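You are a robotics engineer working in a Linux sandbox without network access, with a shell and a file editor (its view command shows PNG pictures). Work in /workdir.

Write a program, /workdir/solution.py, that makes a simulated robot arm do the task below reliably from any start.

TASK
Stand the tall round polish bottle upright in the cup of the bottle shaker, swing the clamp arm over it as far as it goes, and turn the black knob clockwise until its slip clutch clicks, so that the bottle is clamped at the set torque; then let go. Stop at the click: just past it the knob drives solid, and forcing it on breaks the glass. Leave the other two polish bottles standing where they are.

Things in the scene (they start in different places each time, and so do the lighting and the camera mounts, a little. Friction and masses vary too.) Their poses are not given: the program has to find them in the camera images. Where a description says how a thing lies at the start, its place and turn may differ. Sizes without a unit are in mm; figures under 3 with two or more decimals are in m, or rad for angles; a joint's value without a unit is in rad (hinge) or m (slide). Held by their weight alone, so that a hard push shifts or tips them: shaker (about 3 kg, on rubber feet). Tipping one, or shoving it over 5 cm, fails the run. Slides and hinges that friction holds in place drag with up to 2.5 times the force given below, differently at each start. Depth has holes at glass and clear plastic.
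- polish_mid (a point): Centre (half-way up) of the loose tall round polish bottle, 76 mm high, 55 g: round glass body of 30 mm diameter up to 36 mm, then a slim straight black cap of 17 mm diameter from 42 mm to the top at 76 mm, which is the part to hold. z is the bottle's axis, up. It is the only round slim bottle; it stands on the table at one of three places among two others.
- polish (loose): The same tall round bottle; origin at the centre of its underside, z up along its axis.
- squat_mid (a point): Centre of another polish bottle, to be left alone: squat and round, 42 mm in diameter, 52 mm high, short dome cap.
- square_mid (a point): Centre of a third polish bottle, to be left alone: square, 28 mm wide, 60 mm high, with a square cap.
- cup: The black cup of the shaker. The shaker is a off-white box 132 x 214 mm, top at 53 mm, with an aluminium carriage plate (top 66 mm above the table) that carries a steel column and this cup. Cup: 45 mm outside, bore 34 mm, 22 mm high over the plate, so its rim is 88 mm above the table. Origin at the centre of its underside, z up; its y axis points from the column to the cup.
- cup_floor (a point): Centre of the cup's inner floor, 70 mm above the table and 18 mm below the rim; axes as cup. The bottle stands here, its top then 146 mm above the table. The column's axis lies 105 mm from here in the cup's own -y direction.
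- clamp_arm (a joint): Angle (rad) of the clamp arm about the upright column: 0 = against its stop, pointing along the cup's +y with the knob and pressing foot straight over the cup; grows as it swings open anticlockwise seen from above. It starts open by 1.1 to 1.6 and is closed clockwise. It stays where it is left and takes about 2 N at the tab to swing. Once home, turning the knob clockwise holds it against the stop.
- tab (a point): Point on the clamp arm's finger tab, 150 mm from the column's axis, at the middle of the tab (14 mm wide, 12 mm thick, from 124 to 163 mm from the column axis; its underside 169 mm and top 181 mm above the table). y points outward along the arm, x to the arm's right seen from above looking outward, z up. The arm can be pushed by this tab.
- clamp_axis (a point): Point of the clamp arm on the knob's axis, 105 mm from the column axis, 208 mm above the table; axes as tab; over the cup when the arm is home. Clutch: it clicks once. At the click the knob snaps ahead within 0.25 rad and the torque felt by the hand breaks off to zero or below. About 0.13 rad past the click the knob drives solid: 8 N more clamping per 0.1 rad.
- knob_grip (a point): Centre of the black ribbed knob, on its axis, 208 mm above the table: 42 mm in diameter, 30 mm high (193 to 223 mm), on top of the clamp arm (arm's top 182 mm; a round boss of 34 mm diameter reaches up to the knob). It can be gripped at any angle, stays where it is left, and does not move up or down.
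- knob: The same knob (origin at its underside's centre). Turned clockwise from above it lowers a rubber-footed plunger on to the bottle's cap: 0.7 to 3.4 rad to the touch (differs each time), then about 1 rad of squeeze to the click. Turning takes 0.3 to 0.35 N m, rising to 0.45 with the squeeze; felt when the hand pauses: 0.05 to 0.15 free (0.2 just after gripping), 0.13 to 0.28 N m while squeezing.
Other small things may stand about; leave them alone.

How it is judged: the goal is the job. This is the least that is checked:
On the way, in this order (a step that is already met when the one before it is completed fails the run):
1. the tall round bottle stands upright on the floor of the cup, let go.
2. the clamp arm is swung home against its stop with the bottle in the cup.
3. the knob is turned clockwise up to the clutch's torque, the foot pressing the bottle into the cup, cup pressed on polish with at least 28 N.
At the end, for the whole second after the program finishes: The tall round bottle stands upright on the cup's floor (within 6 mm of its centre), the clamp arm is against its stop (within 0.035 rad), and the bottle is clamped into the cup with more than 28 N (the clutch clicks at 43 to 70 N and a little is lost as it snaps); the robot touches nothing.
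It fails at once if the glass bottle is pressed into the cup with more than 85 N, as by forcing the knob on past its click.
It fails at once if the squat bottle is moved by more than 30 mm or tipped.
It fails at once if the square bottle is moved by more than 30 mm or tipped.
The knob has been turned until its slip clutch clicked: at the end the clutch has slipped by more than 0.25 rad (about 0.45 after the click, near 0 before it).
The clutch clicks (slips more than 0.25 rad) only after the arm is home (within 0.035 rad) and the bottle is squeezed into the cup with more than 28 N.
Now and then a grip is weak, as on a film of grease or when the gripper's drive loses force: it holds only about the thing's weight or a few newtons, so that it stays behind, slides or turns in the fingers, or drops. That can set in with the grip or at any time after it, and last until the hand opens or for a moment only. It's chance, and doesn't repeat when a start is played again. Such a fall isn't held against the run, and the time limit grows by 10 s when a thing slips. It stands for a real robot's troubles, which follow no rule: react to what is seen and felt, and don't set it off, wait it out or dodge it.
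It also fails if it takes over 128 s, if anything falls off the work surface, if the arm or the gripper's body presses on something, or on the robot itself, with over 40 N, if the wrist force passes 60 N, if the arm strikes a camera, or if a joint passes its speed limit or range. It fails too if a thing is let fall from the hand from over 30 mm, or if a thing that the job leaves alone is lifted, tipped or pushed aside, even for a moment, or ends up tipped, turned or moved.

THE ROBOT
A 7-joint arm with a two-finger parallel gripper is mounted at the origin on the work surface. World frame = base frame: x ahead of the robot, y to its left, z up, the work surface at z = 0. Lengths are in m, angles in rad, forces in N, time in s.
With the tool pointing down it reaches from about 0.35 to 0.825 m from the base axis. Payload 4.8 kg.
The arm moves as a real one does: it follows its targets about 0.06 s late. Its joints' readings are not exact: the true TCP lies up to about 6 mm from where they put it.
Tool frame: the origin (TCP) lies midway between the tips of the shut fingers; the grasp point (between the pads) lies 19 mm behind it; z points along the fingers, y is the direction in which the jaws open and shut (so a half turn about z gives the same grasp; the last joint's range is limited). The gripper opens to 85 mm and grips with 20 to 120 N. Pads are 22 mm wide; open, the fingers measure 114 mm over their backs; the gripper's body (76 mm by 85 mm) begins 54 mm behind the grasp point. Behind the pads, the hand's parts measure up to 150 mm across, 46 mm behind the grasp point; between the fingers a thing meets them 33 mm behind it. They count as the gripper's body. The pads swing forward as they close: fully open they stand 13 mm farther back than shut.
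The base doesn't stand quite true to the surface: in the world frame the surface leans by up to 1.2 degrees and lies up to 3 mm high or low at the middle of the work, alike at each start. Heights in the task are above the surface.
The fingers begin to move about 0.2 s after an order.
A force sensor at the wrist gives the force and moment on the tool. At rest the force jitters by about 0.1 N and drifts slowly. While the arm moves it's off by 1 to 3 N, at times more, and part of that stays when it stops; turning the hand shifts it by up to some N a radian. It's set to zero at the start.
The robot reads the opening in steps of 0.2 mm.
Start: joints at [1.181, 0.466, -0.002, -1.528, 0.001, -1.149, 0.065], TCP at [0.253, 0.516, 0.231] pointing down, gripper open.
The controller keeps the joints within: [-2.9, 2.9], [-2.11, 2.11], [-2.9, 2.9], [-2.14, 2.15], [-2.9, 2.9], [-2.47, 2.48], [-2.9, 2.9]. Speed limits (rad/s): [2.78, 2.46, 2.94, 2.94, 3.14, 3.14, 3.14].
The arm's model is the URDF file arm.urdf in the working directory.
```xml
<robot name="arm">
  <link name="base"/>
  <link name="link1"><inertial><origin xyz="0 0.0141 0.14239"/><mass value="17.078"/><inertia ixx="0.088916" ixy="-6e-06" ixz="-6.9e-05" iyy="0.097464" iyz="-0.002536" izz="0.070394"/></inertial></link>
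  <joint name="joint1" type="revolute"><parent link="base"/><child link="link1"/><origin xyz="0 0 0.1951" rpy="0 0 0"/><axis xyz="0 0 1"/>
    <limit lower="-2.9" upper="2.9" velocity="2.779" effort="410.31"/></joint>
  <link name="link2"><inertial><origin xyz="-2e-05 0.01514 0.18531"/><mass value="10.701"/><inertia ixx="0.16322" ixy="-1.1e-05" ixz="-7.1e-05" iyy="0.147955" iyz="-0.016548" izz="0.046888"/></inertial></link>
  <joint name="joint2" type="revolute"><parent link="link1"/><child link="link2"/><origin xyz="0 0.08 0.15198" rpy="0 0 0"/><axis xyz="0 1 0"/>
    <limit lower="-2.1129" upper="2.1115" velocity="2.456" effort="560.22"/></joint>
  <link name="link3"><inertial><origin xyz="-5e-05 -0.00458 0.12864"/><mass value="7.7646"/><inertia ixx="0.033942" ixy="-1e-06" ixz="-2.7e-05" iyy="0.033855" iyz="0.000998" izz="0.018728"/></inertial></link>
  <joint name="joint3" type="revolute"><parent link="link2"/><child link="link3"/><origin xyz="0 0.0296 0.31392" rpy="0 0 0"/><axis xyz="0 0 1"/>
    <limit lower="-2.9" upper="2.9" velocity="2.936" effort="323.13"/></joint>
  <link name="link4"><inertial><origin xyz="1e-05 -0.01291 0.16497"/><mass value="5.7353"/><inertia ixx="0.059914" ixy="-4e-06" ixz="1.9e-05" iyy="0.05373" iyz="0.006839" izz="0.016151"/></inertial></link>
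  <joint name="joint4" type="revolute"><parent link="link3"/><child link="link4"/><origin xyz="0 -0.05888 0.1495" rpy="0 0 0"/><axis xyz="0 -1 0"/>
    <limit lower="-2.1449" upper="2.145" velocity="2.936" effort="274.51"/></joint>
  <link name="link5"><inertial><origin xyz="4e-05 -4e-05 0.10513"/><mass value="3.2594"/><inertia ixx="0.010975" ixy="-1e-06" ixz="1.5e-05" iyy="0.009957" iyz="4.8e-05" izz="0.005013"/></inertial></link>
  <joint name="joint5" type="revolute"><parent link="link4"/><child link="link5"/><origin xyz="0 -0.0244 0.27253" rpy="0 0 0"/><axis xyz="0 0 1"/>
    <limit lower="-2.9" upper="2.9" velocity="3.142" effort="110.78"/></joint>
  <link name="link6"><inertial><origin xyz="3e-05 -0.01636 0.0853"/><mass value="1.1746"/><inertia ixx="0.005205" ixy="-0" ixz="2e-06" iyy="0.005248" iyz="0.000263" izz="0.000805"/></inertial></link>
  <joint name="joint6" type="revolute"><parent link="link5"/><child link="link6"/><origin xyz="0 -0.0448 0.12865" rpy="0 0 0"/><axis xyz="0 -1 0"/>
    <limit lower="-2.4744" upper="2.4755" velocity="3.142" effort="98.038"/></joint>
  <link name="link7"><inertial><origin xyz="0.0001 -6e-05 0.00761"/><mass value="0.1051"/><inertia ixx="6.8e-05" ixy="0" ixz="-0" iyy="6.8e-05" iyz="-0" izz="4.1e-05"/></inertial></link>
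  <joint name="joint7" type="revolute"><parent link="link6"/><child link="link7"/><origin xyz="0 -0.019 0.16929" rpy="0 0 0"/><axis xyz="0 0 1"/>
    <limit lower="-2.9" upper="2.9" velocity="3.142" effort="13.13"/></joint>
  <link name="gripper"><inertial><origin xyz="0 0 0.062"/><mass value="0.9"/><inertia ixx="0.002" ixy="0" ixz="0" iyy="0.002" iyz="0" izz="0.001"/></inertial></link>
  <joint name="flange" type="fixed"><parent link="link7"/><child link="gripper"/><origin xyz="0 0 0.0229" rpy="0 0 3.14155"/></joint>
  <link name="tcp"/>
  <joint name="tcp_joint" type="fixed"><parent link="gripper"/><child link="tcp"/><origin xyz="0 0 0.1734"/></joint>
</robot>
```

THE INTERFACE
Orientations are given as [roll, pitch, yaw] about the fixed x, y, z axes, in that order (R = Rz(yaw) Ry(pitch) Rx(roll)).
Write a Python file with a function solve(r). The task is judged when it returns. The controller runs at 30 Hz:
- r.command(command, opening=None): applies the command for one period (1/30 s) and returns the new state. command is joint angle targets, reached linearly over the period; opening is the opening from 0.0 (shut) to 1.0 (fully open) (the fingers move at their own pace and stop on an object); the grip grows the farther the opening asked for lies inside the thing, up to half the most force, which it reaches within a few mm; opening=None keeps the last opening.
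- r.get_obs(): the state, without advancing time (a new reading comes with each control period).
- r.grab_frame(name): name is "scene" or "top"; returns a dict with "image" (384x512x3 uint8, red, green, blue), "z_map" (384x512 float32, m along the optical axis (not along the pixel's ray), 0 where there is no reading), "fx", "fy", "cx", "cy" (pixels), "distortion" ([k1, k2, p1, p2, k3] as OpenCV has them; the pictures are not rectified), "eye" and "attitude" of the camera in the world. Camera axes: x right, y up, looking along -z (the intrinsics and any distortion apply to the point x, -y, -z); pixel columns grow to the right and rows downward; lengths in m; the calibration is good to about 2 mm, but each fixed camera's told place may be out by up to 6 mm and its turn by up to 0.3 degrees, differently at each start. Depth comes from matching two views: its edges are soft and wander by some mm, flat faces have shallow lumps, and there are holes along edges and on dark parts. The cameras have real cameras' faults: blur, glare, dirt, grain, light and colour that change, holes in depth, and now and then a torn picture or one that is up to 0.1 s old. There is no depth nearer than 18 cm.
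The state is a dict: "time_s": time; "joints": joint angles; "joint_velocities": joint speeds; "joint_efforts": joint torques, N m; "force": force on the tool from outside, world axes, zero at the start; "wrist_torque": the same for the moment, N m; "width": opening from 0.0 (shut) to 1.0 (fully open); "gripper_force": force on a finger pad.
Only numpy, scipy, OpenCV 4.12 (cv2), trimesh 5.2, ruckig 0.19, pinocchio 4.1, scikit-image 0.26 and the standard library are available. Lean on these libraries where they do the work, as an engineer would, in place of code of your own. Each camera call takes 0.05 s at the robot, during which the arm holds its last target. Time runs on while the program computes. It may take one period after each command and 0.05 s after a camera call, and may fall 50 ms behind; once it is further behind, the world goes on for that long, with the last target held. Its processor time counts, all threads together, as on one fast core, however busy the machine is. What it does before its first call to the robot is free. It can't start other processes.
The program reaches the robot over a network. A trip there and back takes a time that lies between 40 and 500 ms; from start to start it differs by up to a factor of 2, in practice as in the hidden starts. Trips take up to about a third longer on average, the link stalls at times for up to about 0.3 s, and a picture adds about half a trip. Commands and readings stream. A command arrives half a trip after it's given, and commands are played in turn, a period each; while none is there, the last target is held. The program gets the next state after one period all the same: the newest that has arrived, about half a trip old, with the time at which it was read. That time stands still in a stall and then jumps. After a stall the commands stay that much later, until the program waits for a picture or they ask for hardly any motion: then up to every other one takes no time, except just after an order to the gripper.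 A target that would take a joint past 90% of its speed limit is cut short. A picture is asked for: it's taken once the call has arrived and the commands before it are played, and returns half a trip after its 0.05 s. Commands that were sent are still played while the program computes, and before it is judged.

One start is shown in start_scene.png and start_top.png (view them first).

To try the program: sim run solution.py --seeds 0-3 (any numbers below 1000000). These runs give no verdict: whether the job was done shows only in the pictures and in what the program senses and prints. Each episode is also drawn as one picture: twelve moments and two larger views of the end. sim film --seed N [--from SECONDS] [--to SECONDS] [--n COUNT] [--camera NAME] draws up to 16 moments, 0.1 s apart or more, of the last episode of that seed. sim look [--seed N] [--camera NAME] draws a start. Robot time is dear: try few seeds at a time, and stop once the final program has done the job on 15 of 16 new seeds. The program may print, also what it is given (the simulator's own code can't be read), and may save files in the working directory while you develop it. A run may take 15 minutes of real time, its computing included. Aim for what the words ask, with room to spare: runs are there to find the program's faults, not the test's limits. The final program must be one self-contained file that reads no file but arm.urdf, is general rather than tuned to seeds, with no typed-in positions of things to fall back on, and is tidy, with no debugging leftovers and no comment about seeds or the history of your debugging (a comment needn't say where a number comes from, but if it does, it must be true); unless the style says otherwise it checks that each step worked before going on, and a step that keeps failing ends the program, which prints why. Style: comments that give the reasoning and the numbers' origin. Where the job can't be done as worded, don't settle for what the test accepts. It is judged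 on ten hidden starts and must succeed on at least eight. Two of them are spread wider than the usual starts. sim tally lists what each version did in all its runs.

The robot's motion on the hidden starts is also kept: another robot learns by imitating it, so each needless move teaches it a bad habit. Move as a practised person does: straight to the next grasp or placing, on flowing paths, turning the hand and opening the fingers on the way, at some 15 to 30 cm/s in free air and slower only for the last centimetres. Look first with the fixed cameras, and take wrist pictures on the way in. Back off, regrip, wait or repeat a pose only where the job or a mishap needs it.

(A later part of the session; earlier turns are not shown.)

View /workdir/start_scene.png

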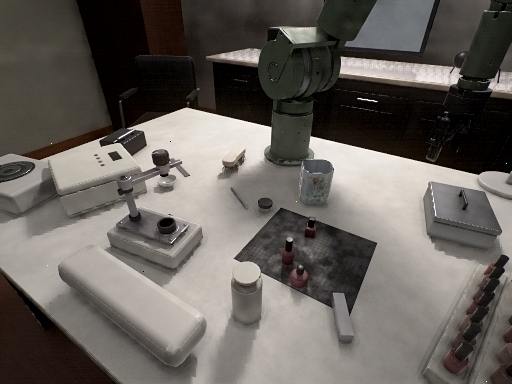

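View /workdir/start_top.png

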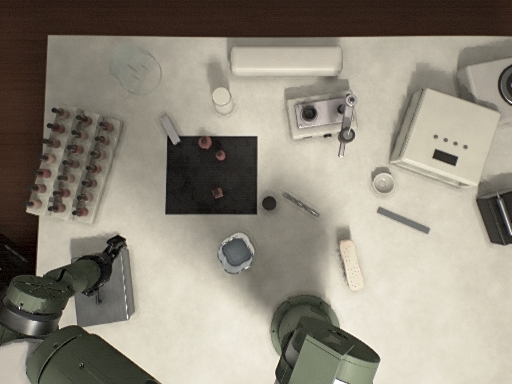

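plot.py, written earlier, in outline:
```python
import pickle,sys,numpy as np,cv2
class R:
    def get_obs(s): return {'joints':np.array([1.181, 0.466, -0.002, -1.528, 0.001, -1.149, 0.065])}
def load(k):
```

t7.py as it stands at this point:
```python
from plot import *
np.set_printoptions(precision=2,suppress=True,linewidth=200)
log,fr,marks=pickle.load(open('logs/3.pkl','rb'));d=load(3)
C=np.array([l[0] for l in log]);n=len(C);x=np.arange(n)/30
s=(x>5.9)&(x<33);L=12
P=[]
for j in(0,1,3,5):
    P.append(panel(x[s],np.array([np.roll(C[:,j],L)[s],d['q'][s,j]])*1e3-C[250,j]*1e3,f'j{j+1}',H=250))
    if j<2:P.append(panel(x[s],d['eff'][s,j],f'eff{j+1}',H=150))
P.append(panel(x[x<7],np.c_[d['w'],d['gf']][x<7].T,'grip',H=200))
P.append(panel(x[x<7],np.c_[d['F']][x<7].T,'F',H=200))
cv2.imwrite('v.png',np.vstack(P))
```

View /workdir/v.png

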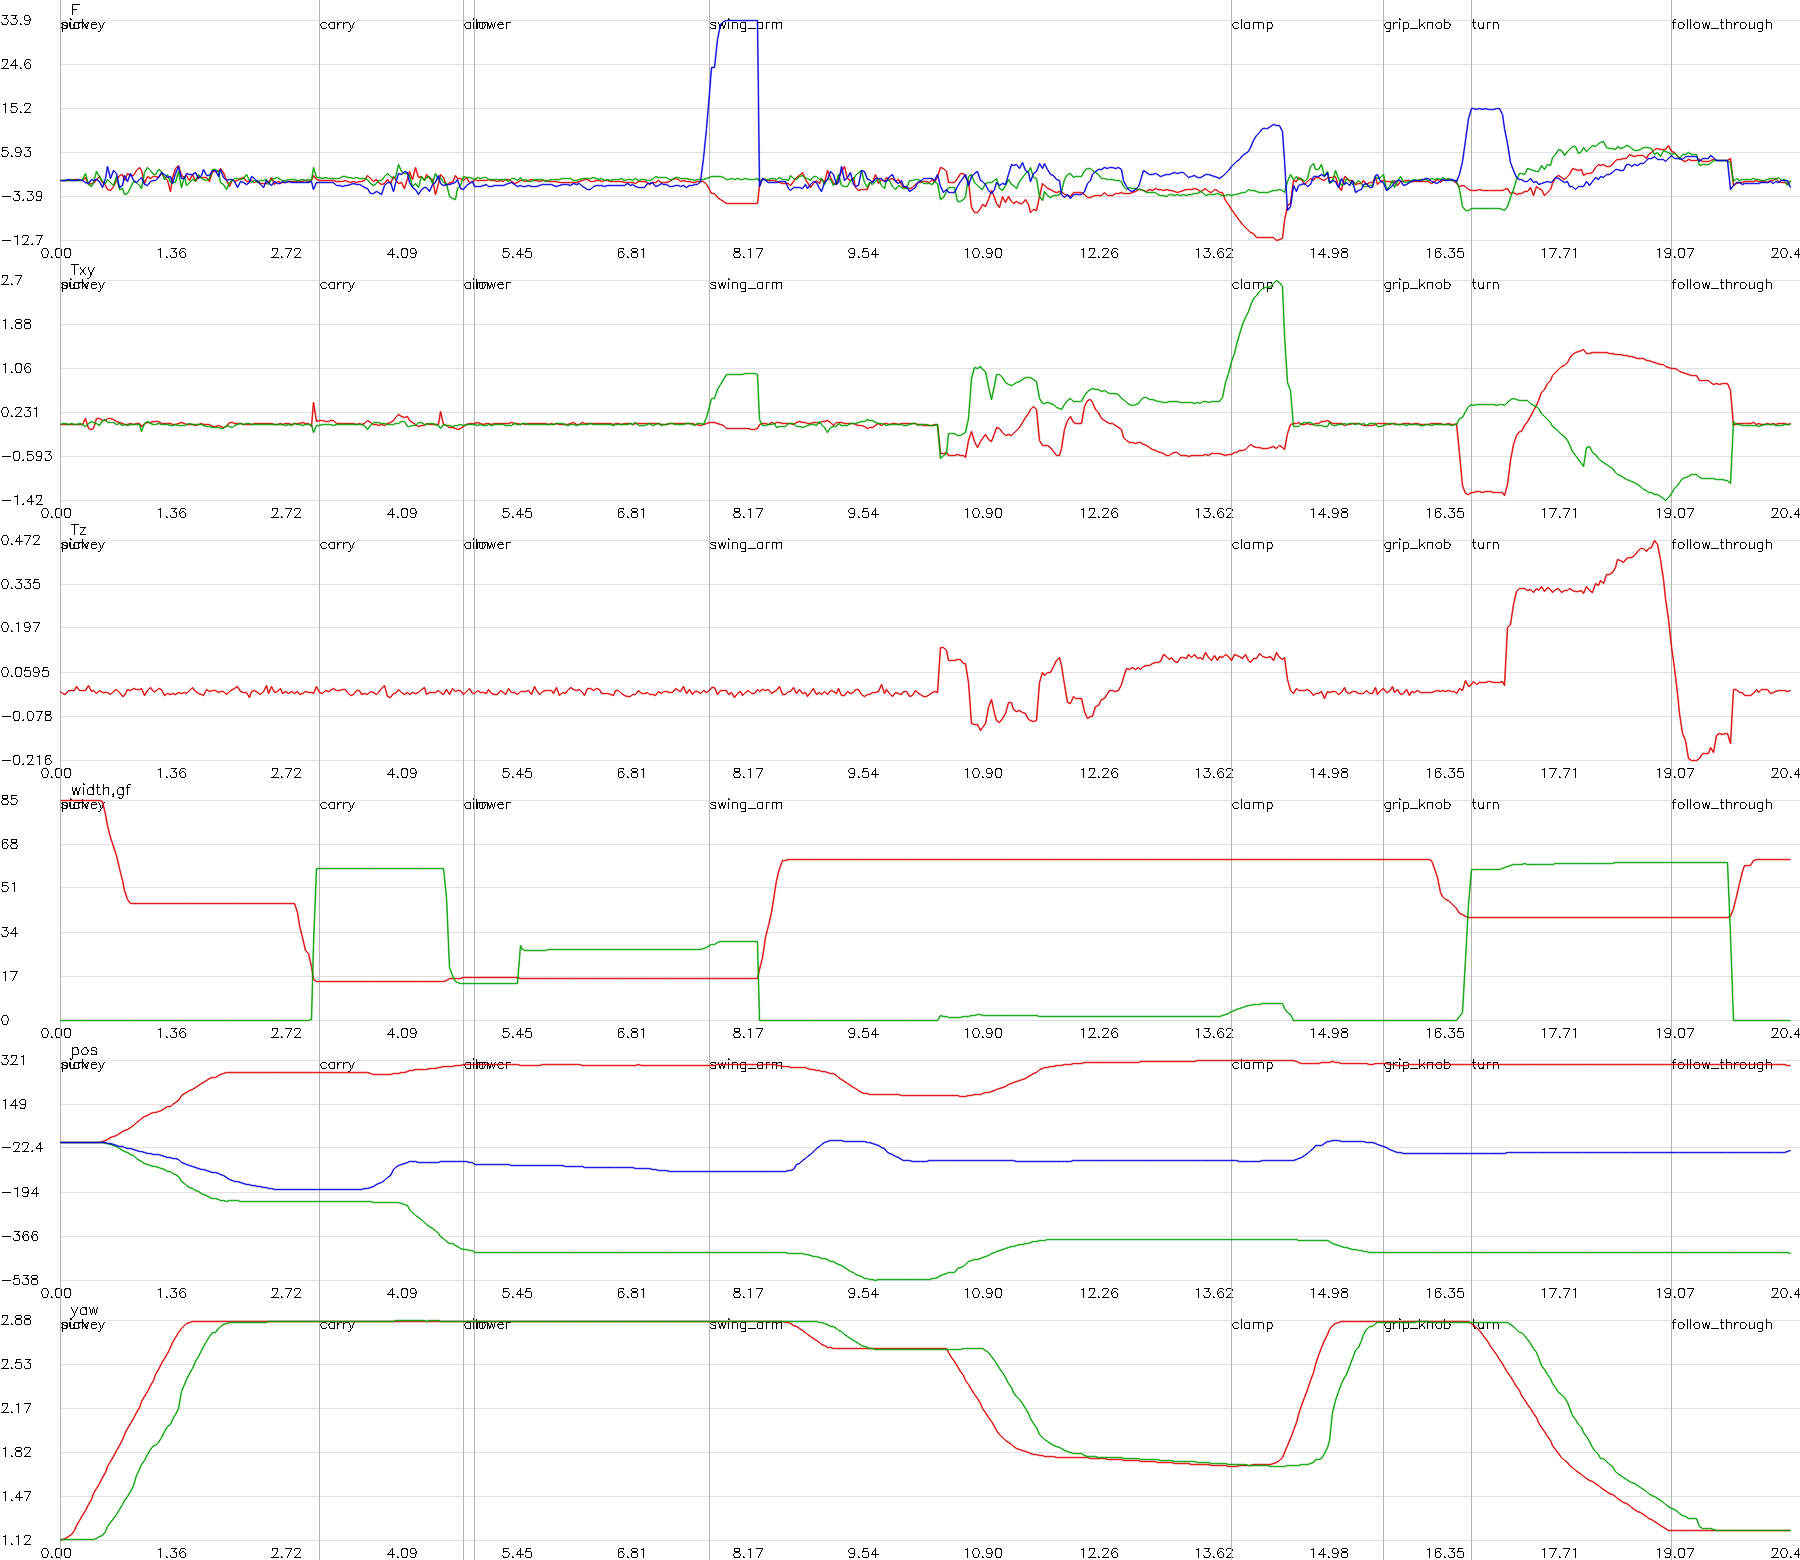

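```bash
cd /workdir; cat > t7.py <<'E'
from plot import *
k=sys.argv[1];a,b=float(sys.argv[2]),float(sys.argv[3])
log,fr,marks=pickle.load(open(f'logs/{k}.pkl','rb'));d=load(k)
C=np.array([l[0] for l in log]);n=len(C);x=np.arange(n)/30
s=(x>a)&(x<b);L=int(sys.argv[4]);mk=[(m,i/30) for m,i in d['marks'] if a<=i/30<=b];i0=int(a*30)+20
P=[panel(x[s],(np.c_[np.roll(d['cmd'][:,:2],L,0)-d['cmd'][i0,:2],d['pose'][:,:2]-d['cmd'][i0,:2]][s]*1e3).T,'cmd x,y (r,g) pose x,y (b,k)',mk),panel(x[s],np.c_[np.roll(d['cmd'][:,2],L),d['pose'][:,2]][s].T*1e3,'z',mk,H=200),panel(x[s],d['F'][s].T,'F',mk,H=220)]
for j in(0,1,3):
    P.append(panel(x[s],np.array([np.roll(C[:,j],L)[s],d['q'][s,j]])*1e3-C[i0,j]*1e3,f'j{j+1}',H=200))
    P.append(panel(x[s],d['eff'][s,j],f'eff{j+1}',H=130))
cv2.imwrite('v.png',np.vstack(P))
E
python t7.py 8 5.4 16.5 11
```

View /workdir/v.png

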